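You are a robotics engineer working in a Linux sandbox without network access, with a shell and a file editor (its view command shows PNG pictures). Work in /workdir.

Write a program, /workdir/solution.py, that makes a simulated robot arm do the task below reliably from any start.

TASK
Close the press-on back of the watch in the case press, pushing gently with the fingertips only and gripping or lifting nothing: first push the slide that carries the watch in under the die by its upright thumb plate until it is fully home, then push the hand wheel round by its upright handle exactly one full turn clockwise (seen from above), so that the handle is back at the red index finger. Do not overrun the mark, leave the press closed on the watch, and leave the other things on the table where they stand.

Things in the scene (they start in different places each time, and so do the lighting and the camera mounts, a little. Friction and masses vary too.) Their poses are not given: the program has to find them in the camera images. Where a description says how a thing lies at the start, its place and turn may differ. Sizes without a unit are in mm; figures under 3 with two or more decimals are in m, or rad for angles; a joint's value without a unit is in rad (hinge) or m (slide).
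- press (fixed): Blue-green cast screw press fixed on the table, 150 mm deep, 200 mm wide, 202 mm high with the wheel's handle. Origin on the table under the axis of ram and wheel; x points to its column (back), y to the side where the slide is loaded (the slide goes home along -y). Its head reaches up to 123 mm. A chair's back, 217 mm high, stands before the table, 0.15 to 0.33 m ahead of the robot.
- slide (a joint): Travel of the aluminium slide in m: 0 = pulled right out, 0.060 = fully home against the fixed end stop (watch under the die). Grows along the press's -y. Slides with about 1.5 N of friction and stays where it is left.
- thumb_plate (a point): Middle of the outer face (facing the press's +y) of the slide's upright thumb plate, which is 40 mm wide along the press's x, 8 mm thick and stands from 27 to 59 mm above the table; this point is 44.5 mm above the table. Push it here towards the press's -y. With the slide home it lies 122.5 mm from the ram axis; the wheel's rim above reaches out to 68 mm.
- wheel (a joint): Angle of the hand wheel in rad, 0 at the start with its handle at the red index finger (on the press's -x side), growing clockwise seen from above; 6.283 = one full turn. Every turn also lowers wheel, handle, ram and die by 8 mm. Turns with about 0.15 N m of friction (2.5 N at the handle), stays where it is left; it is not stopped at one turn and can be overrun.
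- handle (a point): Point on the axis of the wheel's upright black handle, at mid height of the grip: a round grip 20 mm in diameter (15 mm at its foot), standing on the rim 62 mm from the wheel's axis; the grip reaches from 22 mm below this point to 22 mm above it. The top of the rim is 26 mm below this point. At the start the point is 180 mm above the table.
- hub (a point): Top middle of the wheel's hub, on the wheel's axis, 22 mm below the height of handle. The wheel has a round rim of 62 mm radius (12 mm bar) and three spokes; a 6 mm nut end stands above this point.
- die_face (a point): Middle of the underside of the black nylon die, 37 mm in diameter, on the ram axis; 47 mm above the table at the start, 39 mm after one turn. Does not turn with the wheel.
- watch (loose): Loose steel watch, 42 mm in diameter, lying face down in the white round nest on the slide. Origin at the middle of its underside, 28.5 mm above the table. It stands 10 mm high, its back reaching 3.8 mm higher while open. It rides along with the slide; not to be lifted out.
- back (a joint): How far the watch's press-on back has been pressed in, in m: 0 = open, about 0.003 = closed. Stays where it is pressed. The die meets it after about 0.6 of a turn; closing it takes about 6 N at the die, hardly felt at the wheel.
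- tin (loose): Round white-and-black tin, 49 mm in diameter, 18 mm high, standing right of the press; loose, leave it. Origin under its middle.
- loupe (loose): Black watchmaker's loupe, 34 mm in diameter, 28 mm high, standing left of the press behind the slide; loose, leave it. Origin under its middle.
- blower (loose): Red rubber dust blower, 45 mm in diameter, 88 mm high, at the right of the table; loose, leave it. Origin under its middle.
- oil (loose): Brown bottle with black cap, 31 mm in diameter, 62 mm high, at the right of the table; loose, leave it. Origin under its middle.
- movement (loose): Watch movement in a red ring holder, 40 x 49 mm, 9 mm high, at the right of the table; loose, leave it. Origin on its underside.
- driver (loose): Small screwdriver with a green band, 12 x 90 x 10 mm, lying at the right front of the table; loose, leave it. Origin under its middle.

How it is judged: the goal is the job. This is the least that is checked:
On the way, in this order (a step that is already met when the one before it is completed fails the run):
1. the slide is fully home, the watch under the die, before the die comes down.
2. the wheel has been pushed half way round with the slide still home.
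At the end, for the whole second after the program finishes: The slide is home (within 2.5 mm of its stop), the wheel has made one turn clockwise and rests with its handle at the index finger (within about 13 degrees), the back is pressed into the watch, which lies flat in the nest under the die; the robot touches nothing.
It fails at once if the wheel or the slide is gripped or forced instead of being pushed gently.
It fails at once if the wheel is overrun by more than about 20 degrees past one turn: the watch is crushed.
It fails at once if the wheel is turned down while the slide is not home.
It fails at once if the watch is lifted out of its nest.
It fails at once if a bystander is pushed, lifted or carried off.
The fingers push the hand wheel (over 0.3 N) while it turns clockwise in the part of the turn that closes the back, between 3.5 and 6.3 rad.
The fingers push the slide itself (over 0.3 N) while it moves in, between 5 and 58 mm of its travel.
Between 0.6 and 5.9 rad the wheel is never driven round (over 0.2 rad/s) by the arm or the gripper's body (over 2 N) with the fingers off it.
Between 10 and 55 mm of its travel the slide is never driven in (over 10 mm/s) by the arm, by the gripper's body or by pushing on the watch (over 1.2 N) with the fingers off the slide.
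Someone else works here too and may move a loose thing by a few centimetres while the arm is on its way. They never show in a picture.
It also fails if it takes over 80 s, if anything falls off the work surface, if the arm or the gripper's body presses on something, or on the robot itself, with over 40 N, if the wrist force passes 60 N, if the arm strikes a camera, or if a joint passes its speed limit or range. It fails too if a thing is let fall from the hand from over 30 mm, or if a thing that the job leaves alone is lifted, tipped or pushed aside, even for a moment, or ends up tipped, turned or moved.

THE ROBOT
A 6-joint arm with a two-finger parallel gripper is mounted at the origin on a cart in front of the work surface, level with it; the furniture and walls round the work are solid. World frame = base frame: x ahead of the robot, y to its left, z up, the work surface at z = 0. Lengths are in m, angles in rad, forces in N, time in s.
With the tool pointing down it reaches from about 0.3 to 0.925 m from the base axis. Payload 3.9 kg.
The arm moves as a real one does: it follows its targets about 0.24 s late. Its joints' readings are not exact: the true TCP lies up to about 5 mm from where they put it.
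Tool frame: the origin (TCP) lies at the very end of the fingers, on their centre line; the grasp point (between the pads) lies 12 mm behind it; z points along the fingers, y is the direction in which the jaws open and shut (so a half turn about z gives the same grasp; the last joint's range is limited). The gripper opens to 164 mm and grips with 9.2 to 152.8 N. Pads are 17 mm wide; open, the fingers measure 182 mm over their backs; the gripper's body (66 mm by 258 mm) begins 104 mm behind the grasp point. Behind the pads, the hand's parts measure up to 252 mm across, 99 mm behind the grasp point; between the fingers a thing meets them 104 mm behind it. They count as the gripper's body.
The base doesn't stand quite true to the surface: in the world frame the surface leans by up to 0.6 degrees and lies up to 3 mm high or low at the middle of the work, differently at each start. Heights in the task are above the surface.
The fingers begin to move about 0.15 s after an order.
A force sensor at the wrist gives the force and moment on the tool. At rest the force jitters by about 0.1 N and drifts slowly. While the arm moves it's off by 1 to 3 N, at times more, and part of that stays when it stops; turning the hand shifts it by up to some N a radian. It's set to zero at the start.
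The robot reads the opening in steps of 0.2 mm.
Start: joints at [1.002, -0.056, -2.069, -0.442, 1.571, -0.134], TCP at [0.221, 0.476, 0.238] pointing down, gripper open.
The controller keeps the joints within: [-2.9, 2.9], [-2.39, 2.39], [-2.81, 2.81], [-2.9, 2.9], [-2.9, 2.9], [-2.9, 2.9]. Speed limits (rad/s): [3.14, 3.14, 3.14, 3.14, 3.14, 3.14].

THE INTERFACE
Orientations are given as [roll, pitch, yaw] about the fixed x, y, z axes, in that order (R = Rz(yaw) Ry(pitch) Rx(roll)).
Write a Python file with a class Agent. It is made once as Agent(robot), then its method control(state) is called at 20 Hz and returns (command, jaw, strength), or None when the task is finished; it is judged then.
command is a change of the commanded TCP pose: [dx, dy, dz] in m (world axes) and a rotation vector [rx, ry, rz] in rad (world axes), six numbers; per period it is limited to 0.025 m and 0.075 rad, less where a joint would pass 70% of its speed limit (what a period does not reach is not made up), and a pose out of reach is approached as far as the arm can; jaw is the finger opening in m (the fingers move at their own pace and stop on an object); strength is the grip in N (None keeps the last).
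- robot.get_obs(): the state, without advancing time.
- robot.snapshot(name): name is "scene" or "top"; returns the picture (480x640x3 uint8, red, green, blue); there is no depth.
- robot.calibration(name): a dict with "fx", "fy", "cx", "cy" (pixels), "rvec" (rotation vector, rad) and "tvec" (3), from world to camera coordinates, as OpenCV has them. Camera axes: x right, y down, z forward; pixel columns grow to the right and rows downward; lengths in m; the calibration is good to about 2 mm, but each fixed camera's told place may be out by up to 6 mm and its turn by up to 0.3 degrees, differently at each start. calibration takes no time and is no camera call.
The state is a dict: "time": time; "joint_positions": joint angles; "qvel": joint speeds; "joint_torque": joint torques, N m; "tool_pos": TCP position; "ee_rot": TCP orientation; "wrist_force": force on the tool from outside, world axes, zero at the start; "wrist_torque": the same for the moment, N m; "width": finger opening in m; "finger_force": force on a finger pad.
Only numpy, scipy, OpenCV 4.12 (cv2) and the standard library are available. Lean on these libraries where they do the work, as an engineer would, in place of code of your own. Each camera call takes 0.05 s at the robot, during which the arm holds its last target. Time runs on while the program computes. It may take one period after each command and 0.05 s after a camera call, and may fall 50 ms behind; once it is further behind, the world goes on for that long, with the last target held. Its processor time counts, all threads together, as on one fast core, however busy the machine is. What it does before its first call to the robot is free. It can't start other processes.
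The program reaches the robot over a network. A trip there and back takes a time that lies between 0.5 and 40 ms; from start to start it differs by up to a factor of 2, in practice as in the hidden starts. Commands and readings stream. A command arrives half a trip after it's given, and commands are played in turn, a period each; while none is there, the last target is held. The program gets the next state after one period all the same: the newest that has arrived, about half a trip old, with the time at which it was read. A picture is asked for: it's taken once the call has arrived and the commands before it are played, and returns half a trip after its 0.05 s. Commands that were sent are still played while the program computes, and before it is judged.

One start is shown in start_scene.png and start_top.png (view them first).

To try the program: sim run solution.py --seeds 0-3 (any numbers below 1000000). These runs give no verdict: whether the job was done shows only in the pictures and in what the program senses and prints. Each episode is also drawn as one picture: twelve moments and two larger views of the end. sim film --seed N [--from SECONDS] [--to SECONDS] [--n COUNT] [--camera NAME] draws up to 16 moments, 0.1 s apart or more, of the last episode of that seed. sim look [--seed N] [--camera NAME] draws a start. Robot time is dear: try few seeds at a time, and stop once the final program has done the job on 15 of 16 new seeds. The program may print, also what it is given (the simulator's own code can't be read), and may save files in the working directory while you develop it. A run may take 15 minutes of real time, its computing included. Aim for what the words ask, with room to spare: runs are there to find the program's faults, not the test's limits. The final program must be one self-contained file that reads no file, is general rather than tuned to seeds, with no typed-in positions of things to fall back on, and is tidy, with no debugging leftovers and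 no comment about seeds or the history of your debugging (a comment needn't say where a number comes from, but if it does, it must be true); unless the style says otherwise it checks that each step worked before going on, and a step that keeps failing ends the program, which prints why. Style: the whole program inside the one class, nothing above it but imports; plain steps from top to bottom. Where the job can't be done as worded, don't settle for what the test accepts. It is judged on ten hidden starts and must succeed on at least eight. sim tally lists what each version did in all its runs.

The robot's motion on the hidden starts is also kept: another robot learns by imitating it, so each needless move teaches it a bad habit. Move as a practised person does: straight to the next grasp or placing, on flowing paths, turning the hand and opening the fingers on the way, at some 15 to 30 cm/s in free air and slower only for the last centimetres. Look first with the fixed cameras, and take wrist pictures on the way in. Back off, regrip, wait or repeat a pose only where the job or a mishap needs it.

View /workdir/start_scene.png

View /workdir/start_top.png

```bash
cd /workdir; ls -la; sim --help; sim run --help; sim film --help; sim look --help; nproc; python3 -c "import cv2,scipy,numpy;print(cv2.__version__,scipy.__version__)"
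```

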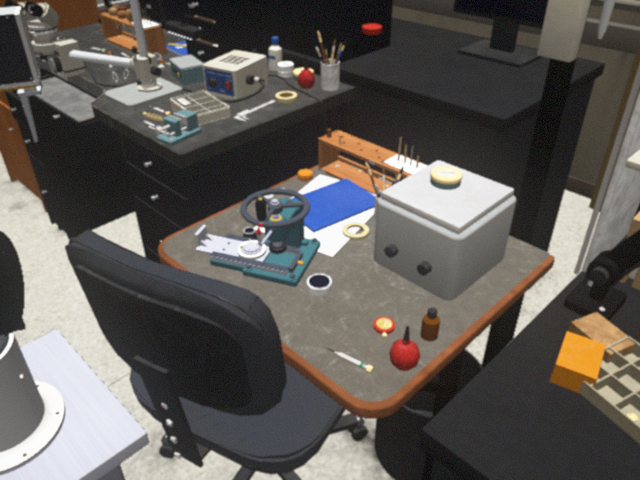

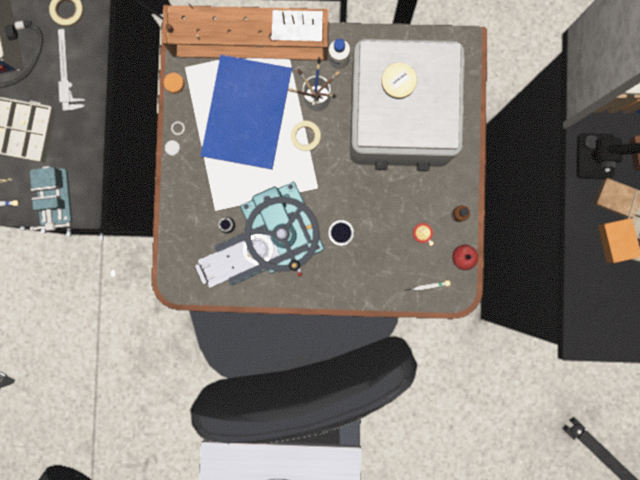

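```text
total 1060
drwxr-xr-x  3 agent agent   4096 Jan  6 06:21 .
drwxr-xr-x 23 root  root    4096 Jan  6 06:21 ..
drwxr-xr-x  2 agent agent   4096 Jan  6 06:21 pics
-rw-r--r--  1 agent agent 545049 Jan  1  1970 start_scene.png
-rw-r--r--  1 agent agent 523213 Jan  1  1970 start_top.png
usage: sim [-h] {run,look,film,tally} ...

positional arguments:
  {run,look,film,tally}

options:
  -h, --help            show this help message and exit
usage: sim run [-h] [--seeds SEEDS] [--film] program

positional arguments:
  program

options:
  -h, --help     show this help message and exit
  --seeds SEEDS
  --film
usage: sim film [-h] [--seed SEED] [--from START] [--to STOP] [--n N]
                [--camera CAMERA]

options:
  -h, --help       show this help message and exit
  --seed SEED
  --from START
  --to STOP
  --n N
  --camera CAMERA
usage: sim look [-h] [--seed SEED] [--camera CAMERA]

options:
  -h, --help       show this help message and exit
  --seed SEED
  --camera CAMERA
4
4.12.0 1.16.1
```

```bash
cd /workdir; mkdir -p d; cat > probe.py <<'E'
import numpy as np, cv2, pickle, time, os
class Agent:
    def __init__(s, robot):
        s.r=robot
        d={n:(robot.snapshot(n),robot.calibration(n)) for n in ("scene","top")}
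        d['obs']=robot.get_obs()
        k=len(os.listdir('/workdir/d'))
        pickle.dump(d,open('/workdir/d/%d.pkl'%k,'wb'))
        print(k,d['scene'][1],d['top'][1],d['obs'])
    def control(s,st): return None
E
sim run probe.py --seeds 0-1; ls d pics
```

```text
seed 0: ran (1.43 s)
  peaks (forces smoothed over 0.04 s; joint_speed as a share of its limit): {'wrist_N': 0.03, 'joint_speed': 0.0}
  printed:
    1 {'fx': 568.1529034569668, 'fy': 568.1529034569668, 'cx': 308.1260622652127, 'cy': 237.20402947669345, 'rvec': array([ 2.05195578, -0.80710075,  0.38001904]), 'tvec': array([-0.46121409,  0.28592918,  0.89069636])} {'fx': 732.2224334987332, 'fy': 732.2224334987332, 'cx': 317.82942520697634, 'cy': 235.10758616662105, 'rvec': array([ 2.19578503, -2.19011986,  0.05268193]), 'tvec': array([-0.0628332 ,  0.57512471,  1.41449957])} {'time': 0.125, 'joint_positions': array([ 1.00179559, -0.05627967, -2.06955152, -0.44139004,  1.57080154,
           -0.13419533]), 'qvel': array([-0.00100111,  0.00049577, -0.00209162,  0.001106  , -0.0012089 ,
            0.00066354]), 'joint_torque': array([-5.24744162e-02, -3.18564076e+01,  2.94676798e+01, -7.77201907e+00,
            9.07341026e-04, -2.88625450e-03]), 'tool_pos': array([0.22093545, 0.47579978, 0.23804302]), 'ee_rot': array([-3.14144226e+00,  1.07502768e-03,  1.13599100e+00]), 'wrist_force': array([ 0.07699694, -0.09341385,  0.10637525]), 'wrist_torque': array([-0.00220421,  0.00525881, -0.00333244]), 'finger_force': 0.0, 'width': 0.164016}
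seed 1: ran (1.42 s)
  peaks (forces smoothed over 0.04 s; joint_speed as a share of its limit): {'wrist_N': 0.03, 'joint_speed': 0.0}
  printed:
    0 {'fx': 568.1529034569668, 'fy': 568.1529034569668, 'cx': 308.1260622652127, 'cy': 237.20402947669345, 'rvec': array([ 2.06646296, -0.7928584 ,  0.3993962 ]), 'tvec': array([-0.47618127,  0.29657522,  0.86693569])} {'fx': 732.2224334987332, 'fy': 732.2224334987332, 'cx': 317.82942520697634, 'cy': 235.10758616662105, 'rvec': array([ 2.19366482, -2.23618382,  0.02931038]), 'tvec': array([-0.06903096,  0.54142379,  1.42458825])} {'time': 0.125, 'joint_positions': array([ 1.00180559, -0.05630805, -2.06956312, -0.44138392,  1.57078979,
           -0.13419087]), 'qvel': array([-0.00022388,  0.00164006,  0.00170563,  0.00053555,  0.00230526,
            0.00202871]), 'joint_torque': array([-2.17811357e-01, -3.14611441e+01,  2.95753550e+01, -7.81202967e+00,
           -2.13231771e-02, -4.69855868e-03]), 'tool_pos': array([0.22093039, 0.47579486, 0.23805011]), 'ee_rot': array([-3.14145534e+00,  1.06604075e-03,  1.13599653e+00]), 'wrist_force': array([ 0.03635963,  0.28109781, -0.03291158]), 'wrist_torque': array([0.00208501, 0.00039036, 0.00114303]), 'finger_force': 0.0, 'width': 0.164016}
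2 run
d:
0.pkl
1.pkl

pics:
```

```bash
cd /workdir; sed -i "s/k=len(os.listdir('\/workdir\/d'))/k='%.4f'%d['top'][1]['tvec'][0]/; s/%d.pkl/%s.pkl/; s/print(k,.*/print(k)/" probe.py; sim run probe.py --seeds 2-11 > log; cat log | grep -v peaks; python3 - <<'E'
import re,os
t=open('log').read()
for s,k in re.findall(r'seed (\d+):.*?printed:\s+(\S+)',t,re.S): os.rename('d/%s.pkl'%k,'d/s%s.pkl'%s)
os.rename('d/1.pkl','d/s0.pkl');os.rename('d/0.pkl','d/s1.pkl')
import pickle,cv2,numpy as np
T=[];S=[]
for i in range(12):
    d=pickle.load(open('d/s%d.pkl'%i,'rb'))
    T.append(d['top'][0][100:340,130:450,::-1]);S.append(d['scene'][0][130:370,130:450,::-1])
    for n in('top','scene'):
        c=d[n][1];R=cv2.Rodrigues(c['rvec'])[0];print(i,n,(-R.T@c['tvec']).round(3),end=' ')
    print()
for L,n in((T,'T'),(S,'S')):
    cv2.imwrite(n+'.png',cv2.resize(np.vstack([np.hstack(L[i*4:i*4+4]) for i in range(3)]),None,fx=1.5,fy=1.5,interpolation=cv2.INTER_CUBIC))
E
```

View /workdir/T.png

View /workdir/S.png

```text
seed 2: ran (1.42 s)
  printed:
    -0.0568
seed 3: ran (1.44 s)
  printed:
    -0.0675
seed 4: ran (1.44 s)
  printed:
    -0.0626
seed 5: ran (1.44 s)
  printed:
    -0.0654
seed 6: ran (1.44 s)
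  printed:
    -0.0964
seed 7: ran (1.42 s)
  printed:
    -0.0937
seed 8: ran (1.42 s)
  printed:
    -0.0723
seed 9: ran (1.43 s)
  printed:
    -0.0633
seed 10: ran (1.42 s)
  printed:
    -0.0795
seed 11: ran (1.43 s)
  printed:
    -0.0777
10 run
0 top [ 0.501 -0.067  1.442] 0 scene [-0.02  -0.745  0.729] 
1 top [ 0.512 -0.069  1.435] 1 scene [ 0.003 -0.723  0.738] 
2 top [ 0.484 -0.088  1.463] 2 scene [-0.026 -0.747  0.732] 
3 top [ 0.487 -0.082  1.456] 3 scene [-0.022 -0.732  0.733] 
4 top [ 0.511 -0.068  1.435] 4 scene [-0.004 -0.717  0.762] 
5 top [ 0.476 -0.084  1.462] 5 scene [-0.015 -0.72   0.726] 
6 top [ 0.494 -0.092  1.463] 6 scene [ 0.003 -0.714  0.761] 
7 top [ 0.494 -0.071  1.432] 7 scene [-0.036 -0.741  0.722] 
8 top [ 0.481 -0.063  1.454] 8 scene [-0.032 -0.724  0.753] 
9 top [ 0.482 -0.071  1.461] 9 scene [-0.018 -0.707  0.735] 
10 top [ 0.499 -0.081  1.467] 10 scene [-0.028 -0.723  0.732] 
11 top [ 0.472 -0.068  1.43 ] 11 scene [-0.035 -0.715  0.748]
```

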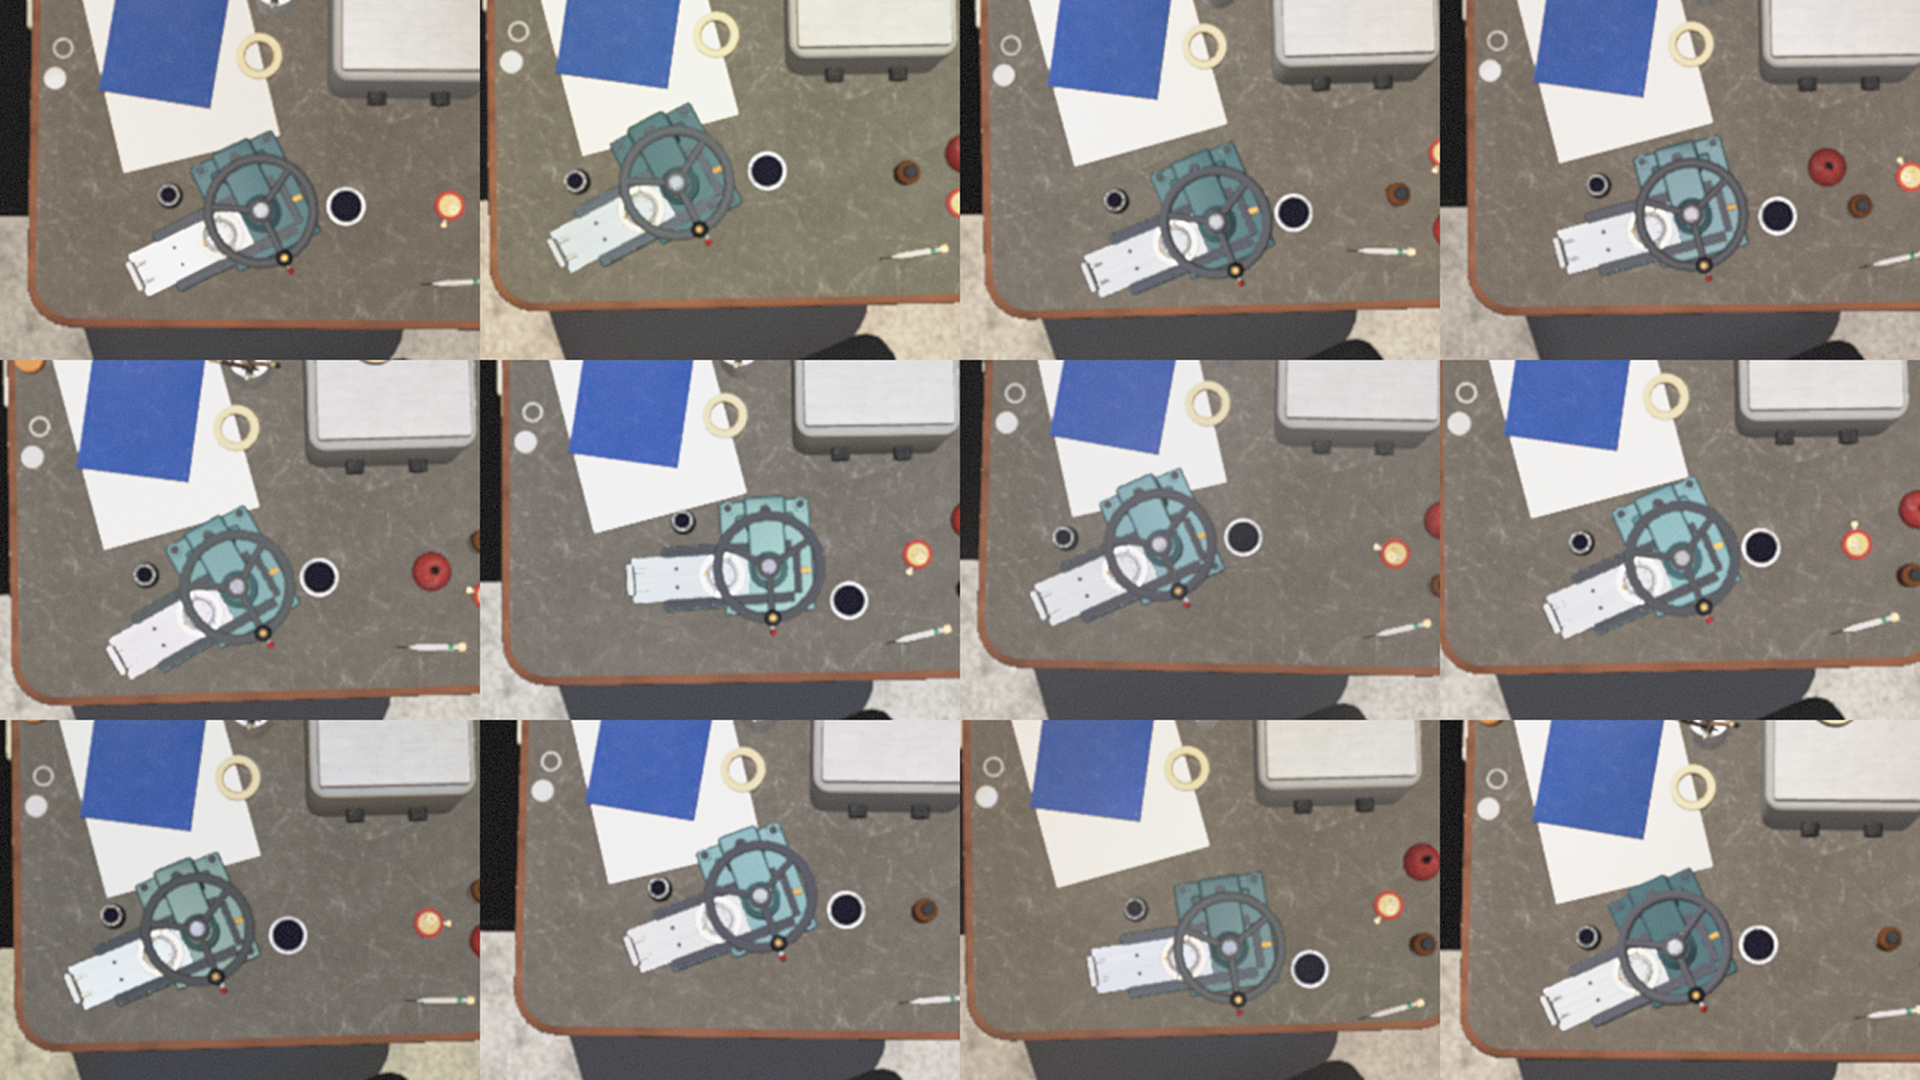

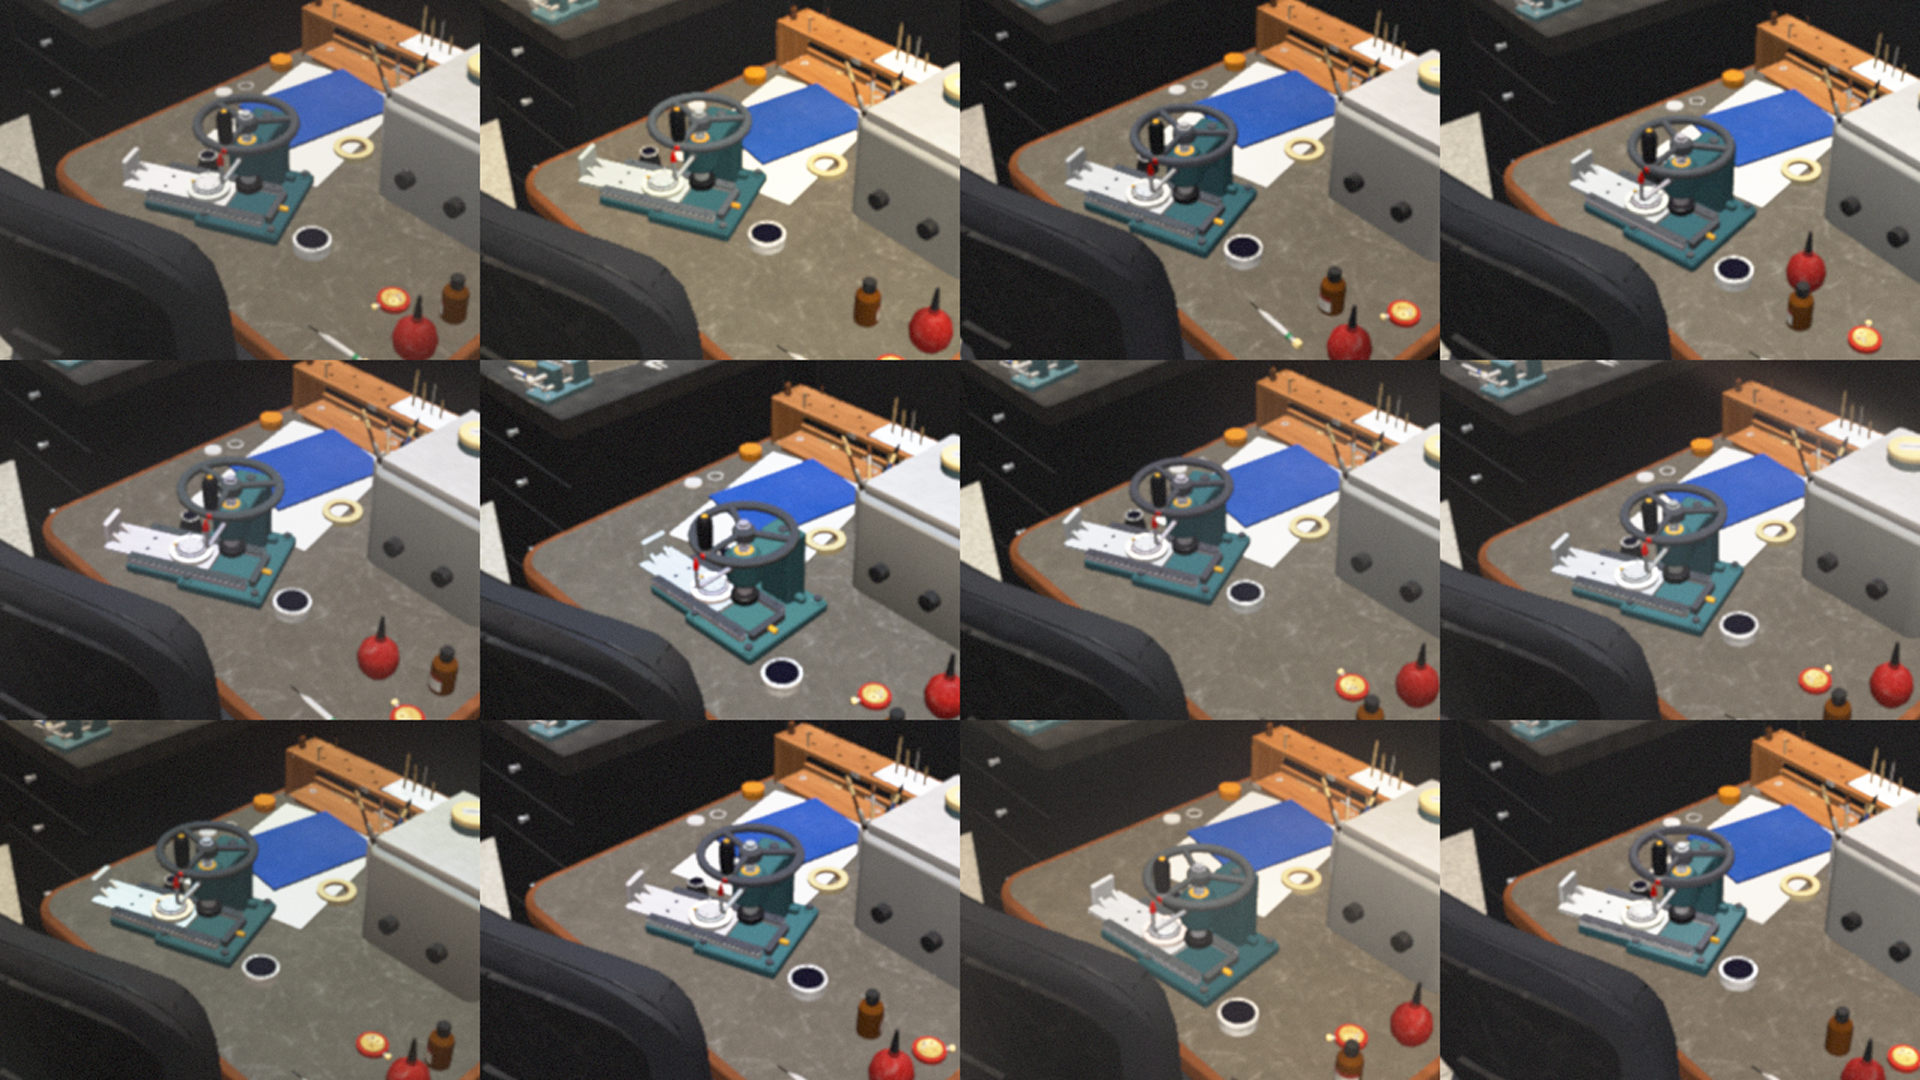

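```bash
cd /workdir; python3 - <<'E'
import pickle,cv2,numpy as np
L=[]
for i,(t,s) in {5:((200,170),(220,200)),0:((195,180),(190,170))}.items():
    d=pickle.load(open('d/s%d.pkl'%i,'rb'))
    a=d['top'][0][t[1]:t[1]+130,t[0]:t[0]+170,::-1];b=d['scene'][0][s[1]:s[1]+130,s[0]:s[0]+170,::-1]
    L.append(np.hstack([a,b]))
cv2.imwrite('Z.png',cv2.resize(np.vstack(L),None,fx=5.5,fy=5.5,interpolation=cv2.INTER_CUBIC))
E
```

View /workdir/Z.png

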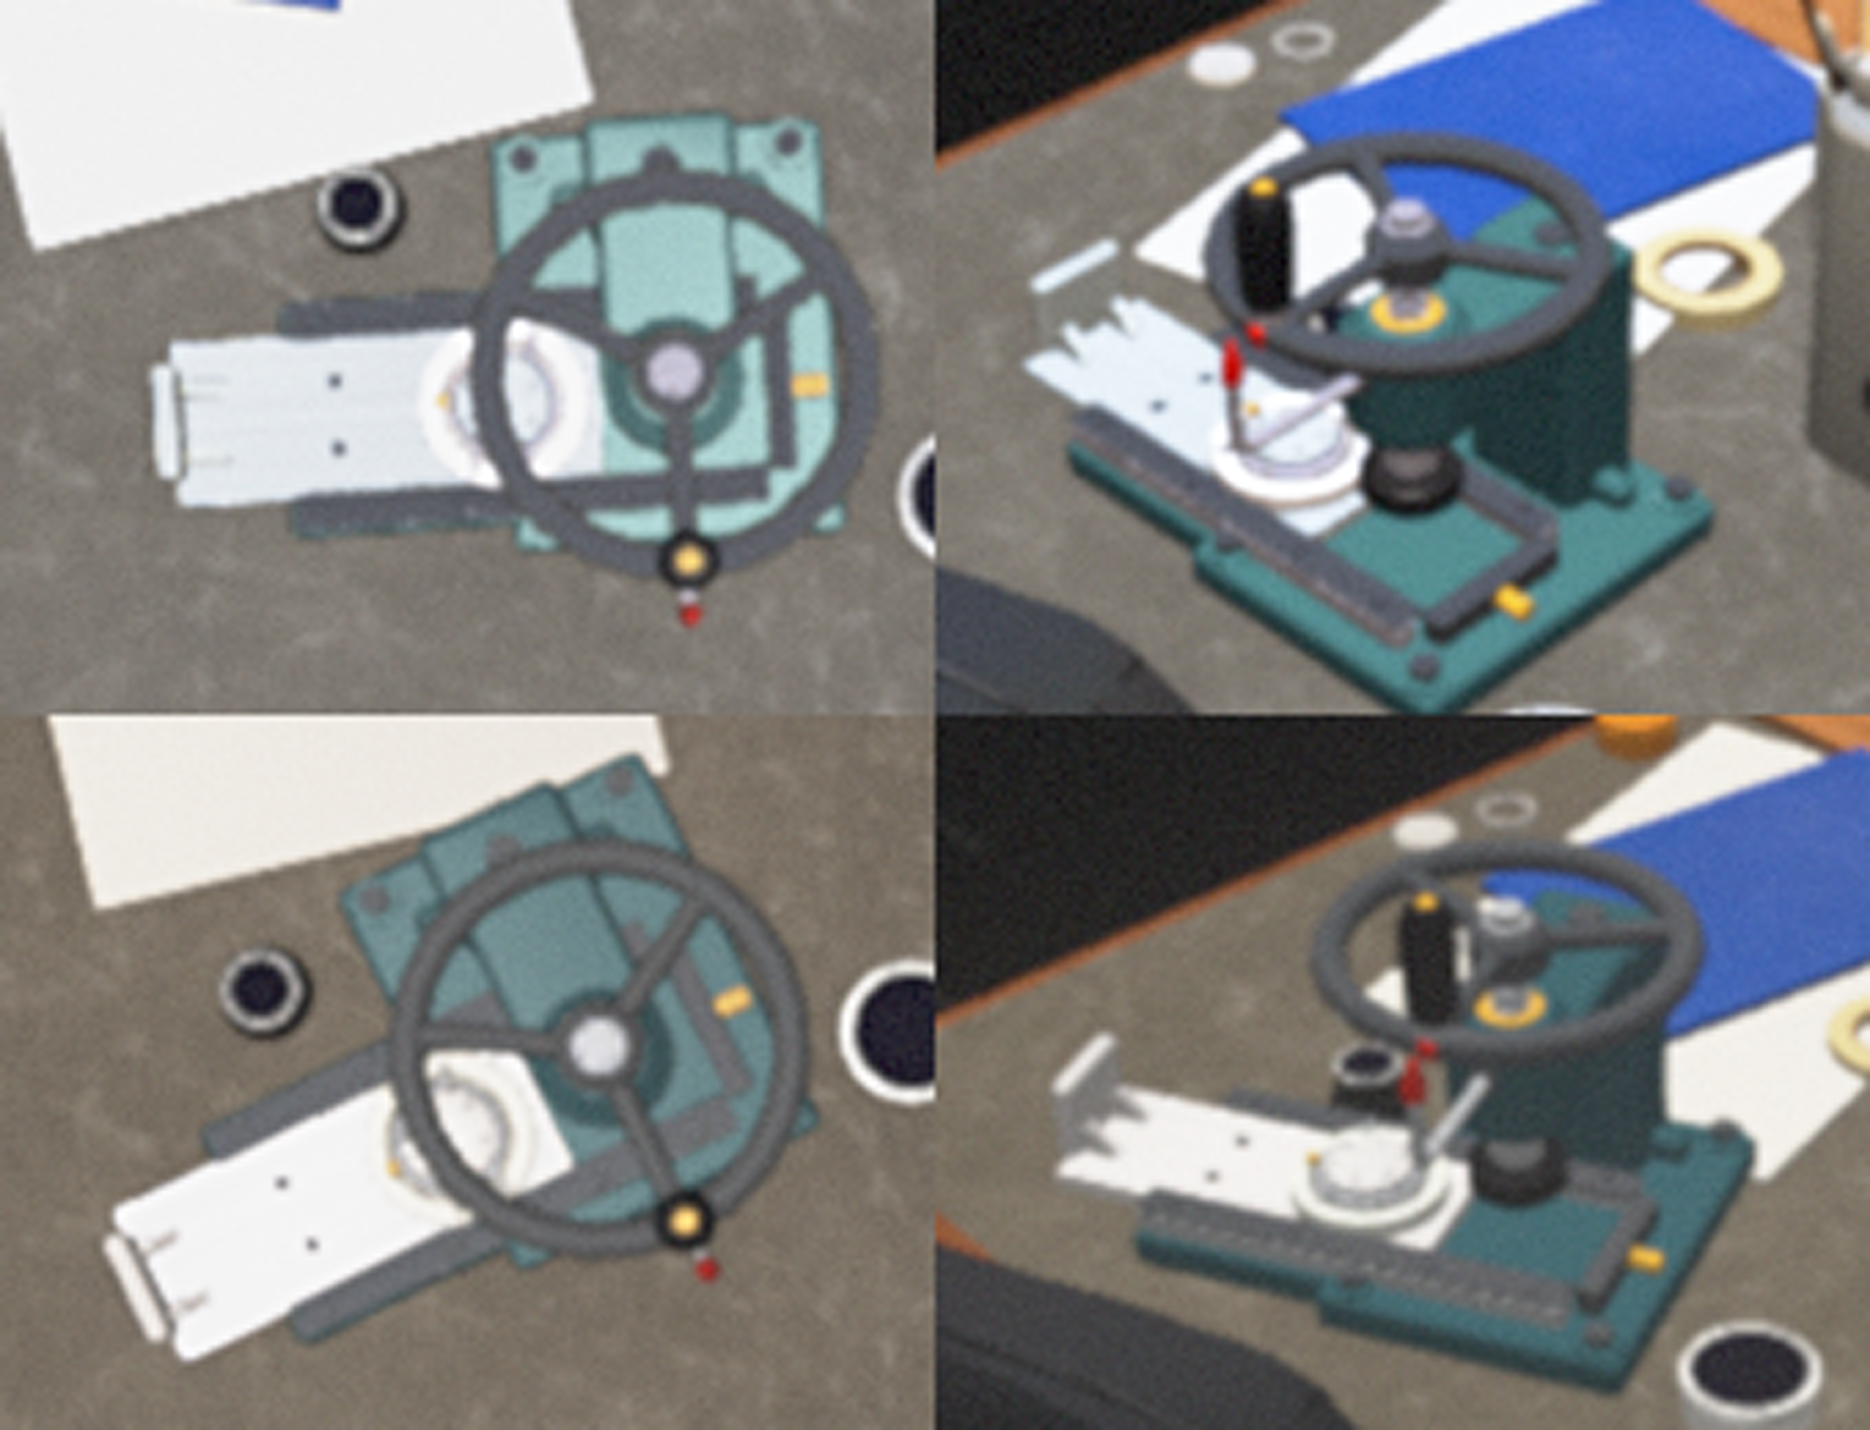

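```bash
cd /workdir; cat > per.py <<'E'
import pickle,cv2,numpy as np
def cam(c):
    K=np.array([[c['fx'],0,c['cx']],[0,c['fy'],c['cy']],[0,0,1]]);R=cv2.Rodrigues(c['rvec'])[0]
    return K@np.c_[R,c['tvec']]
def plane(img,P,o,yaw,z,xr,yr,res=.001):
    c,s=np.cos(yaw),np.sin(yaw)
    ex=np.array([c,s,0,0]);ey=np.array([-s,c,0,0])
    H=P@np.c_[ex*res,ey*res,np.r_[o[:2],z,1]+ex*xr[0]+ey*yr[0]]
    return cv2.warpPerspective(img,H,(round((xr[1]-xr[0])/res)+1,round((yr[1]-yr[0])/res)+1),flags=cv2.INTER_CUBIC|cv2.WARP_INVERSE_MAP)
def back(P,uv,z):
    v=np.linalg.solve(np.c_[P[:,:2],P[:,2]*z+P[:,3]],[*uv,1]);return v[:2]/v[2]
def proj(P,p):
    v=P@np.r_[p,1];return v[:2]/v[2]
def spot(f,r):
    return cv2.GaussianBlur(f,(0,0),r)-cv2.GaussianBlur(f,(0,0),2*r)
def peak(m,u,v):
    a=m[v,u-1:u+2];b=m[v-1:v+2,u]
    return np.array([u+.5*(a[0]-a[2])/(a[0]-2*a[1]+a[2]),v+.5*(b[0]-b[2])/(b[0]-2*b[1]+b[2])])
if __name__=='__main__':
  out=[];ch=[]
  for i in range(12):
    d=pickle.load(open('d/s%d.pkl'%i,'rb'))
    img,P=d['top'][0],cam(d['top'][1])
    f=img.astype(np.float32)
    hsv=cv2.cvtColor(cv2.GaussianBlur(img,(0,0),1),cv2.COLOR_RGB2HSV)
    teal=cv2.inRange(hsv,(70,40,40),(102,255,255))
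    dens=cv2.blur(teal.astype(np.float32)/255,(61,61))
    v,u=np.unravel_index(dens.argmax(),dens.shape)
    c0=back(P,(u,v),.08)
    w=plane(f,P,c0,0,.202,(-.15,.15),(-.15,.15))
    sc=spot(w[...,0],2.5)
    y=spot(w[...,0]-w[...,2],2.5)
    m=np.minimum(sc,y*1.5)
    v,u=np.unravel_index(m.argmax(),m.shape)
    cap=c0-.15+peak(sc,u,v)*.001
    s1=m.max(); m2=m.copy(); cv2.circle(m2,(u,v),12,0,-1)
    w=plane(f,P,cap,0,.164,(-.09,.09),(-.09,.09)).min(2)
    g=spot(w,5); yy,xx=np.mgrid[-90:91,-90:91]
    g2=np.where(abs(np.hypot(xx,yy)-62)<4,g,0)
    v,u=np.unravel_index(g2.argmax(),g.shape)
    hub=cap-.09+peak(g,u,v)*.001
    cv2.circle(g2,(u,v),12,0,-1)
    yaw=np.arctan2(*(hub-cap)[::-1])
    si,Ps=d['scene'][0].astype(np.float32),cam(d['scene'][1])
    uv=proj(Ps,np.r_[cap,.202]);u0,v0=uv.round().astype(int)
    ys=spot(si[...,0]-si[...,2],1.2);sub=ys[v0-12:v0+13,u0-12:u0+13];v,u=np.unravel_index(sub.argmax(),sub.shape)
    cs=back(Ps,peak(ys,u+u0-12,v+v0-12),.202)
    print(i,c0.round(3),cap.round(4),hub.round(4),'r %.1f yaw %.1f'%(1e3*np.linalg.norm(hub-cap),np.degrees(yaw)),'sc %.0f/%.0f %.0f/%.0f'%(s1,m2.max(),g[abs(np.hypot(xx,yy)-62)<4].max(),g2.max()),'scene-top',((cs-cap)*1e3).round(1),sub.max().round())
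    out.append(plane(img,P,hub,yaw,.059,(-.1,.1),(-.09,.22),.0007))
    ch.append(plane(img,P,(0,0),0,.217,(.05,.7),(-.3,.4),.002))
    for x in (.33,): cv2.line(ch[-1],(int((x-.05)/.002),0),(int((x-.05)/.002),400),(255,0,0))
    ex=np.array([np.cos(yaw),np.sin(yaw)]);ey=np.array([-ex[1],ex[0]])
    q=[((hub+ey*b+ex*a)-(.05,-.3))/.002 for a,b in((-.129,.1),(.129,.1),(.129,.25),(-.129,.25))]
    cv2.polylines(ch[-1],[np.int32(q)],True,(0,255,0))
  for L,n in((out,'R'),(ch,'C')): cv2.imwrite(n+'.png',np.vstack([np.hstack(L[:6]),np.hstack(L[6:])])[...,::-1])
E
python3 per.py
```

View /workdir/R.png

View /workdir/C.png

```text
0 [ 0.594 -0.017] [ 0.5039 -0.0645] [ 0.5593 -0.037 ] r 61.9 yaw 26.3 sc 75/56 60/31 scene-top [3.3 6.7] 49.0
1 [0.597 0.036] [ 0.5084 -0.0064] [0.5631 0.0206] r 61.0 yaw 26.3 sc 67/52 48/29 scene-top [ 6. -7.] 63.0
2 [ 0.566 -0.039] [ 0.4728 -0.0649] [ 0.5306 -0.0433] r 61.7 yaw 20.5 sc 73/62 56/32 scene-top [-8.   2.7] 66.0
3 [ 0.57  -0.034] [ 0.4739 -0.0534] [ 0.534  -0.0387] r 61.8 yaw 13.7 sc 66/40 50/30 scene-top [-5.2 -0.2] 55.0
4 [ 0.584 -0.007] [ 0.4946 -0.0554] [ 0.5487 -0.0271] r 61.0 yaw 27.6 sc 62/47 41/32 scene-top [2.8 0.4] 48.0
5 [ 0.586 -0.082] [ 0.4913 -0.0887] [ 0.5524 -0.0856] r 61.2 yaw 2.9 sc 69/42 40/34 scene-top [-2.6 -1.2] 63.0
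6 [0.6   0.031] [ 0.5114 -0.0109] [0.567 0.015] r 61.3 yaw 25.0 sc 52/44 41/31 scene-top [ 9.8 17.4] 49.0
7 [ 0.586 -0.033] [ 0.491  -0.0762] [ 0.5477 -0.0521] r 61.6 yaw 23.0 sc 69/49 43/35 scene-top [1.9 2.7] 61.0
8 [0.591 0.033] [ 0.4989 -0.0072] [0.5563 0.0148] r 61.4 yaw 21.0 sc 54/41 46/31 scene-top [ 4.9 -0.4] 44.0
9 [ 0.623 -0.05 ] [ 0.5327 -0.0777] [ 0.5899 -0.0562] r 61.1 yaw 20.6 sc 61/42 47/33 scene-top [-6.5  3.3] 61.0
10 [ 0.556 -0.073] [ 0.4611 -0.0866] [ 0.5221 -0.0783] r 61.6 yaw 7.7 sc 67/50 42/34 scene-top [8.1 8.8] 63.0
11 [0.572 0.   ] [ 0.4832 -0.0426] [ 0.5392 -0.0169] r 61.5 yaw 24.7 sc 67/56 60/30 scene-top [-2.6 -5.9] 61.0
```

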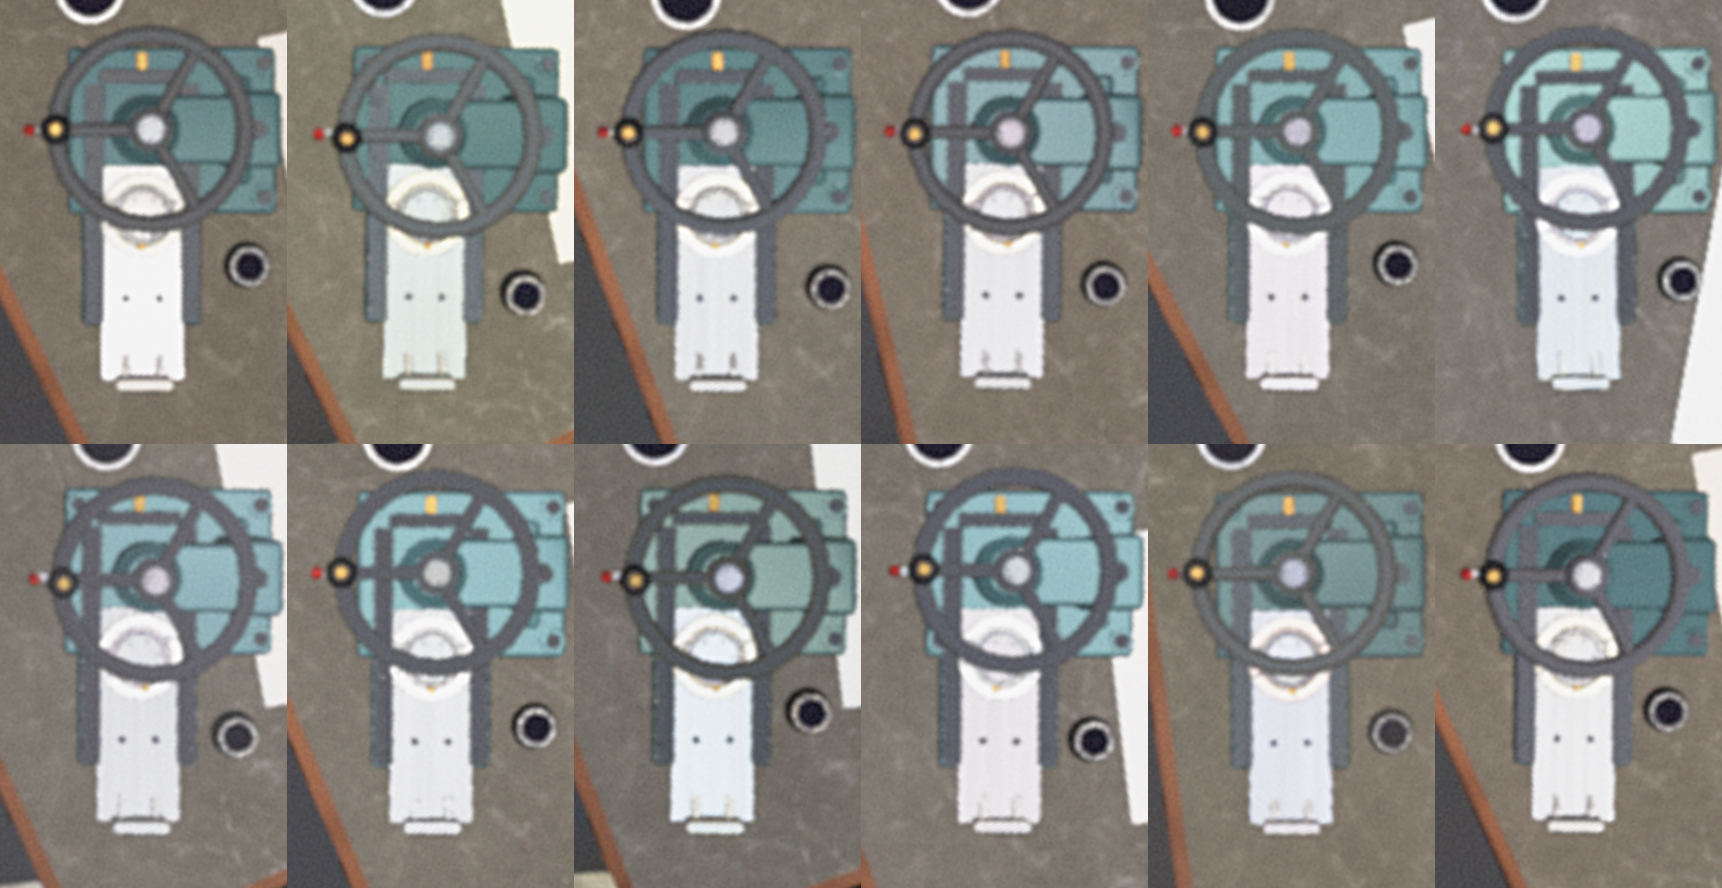

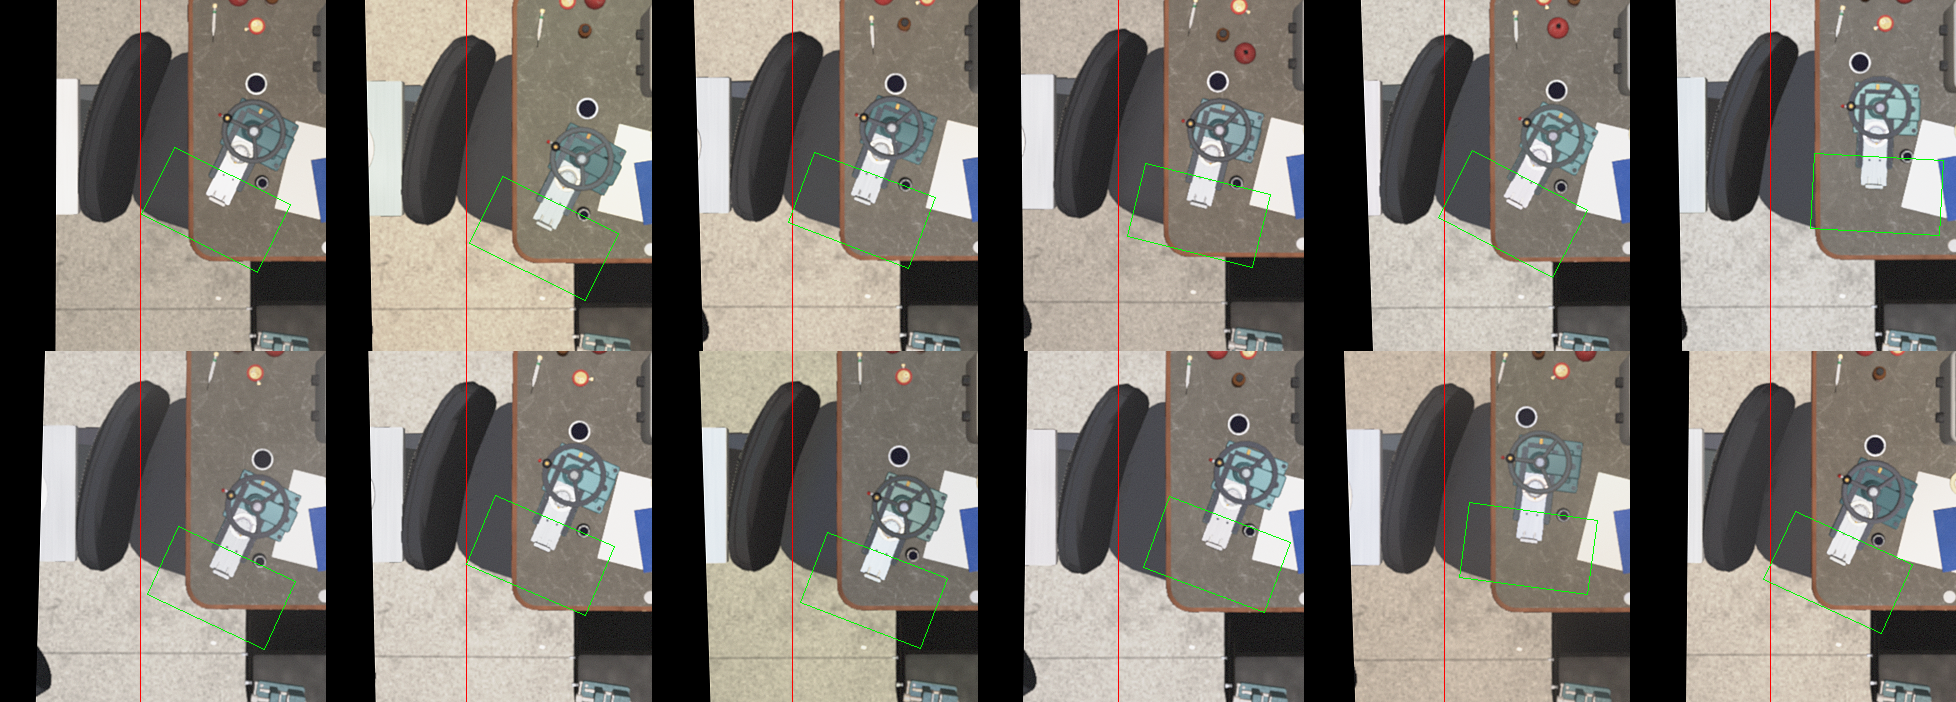

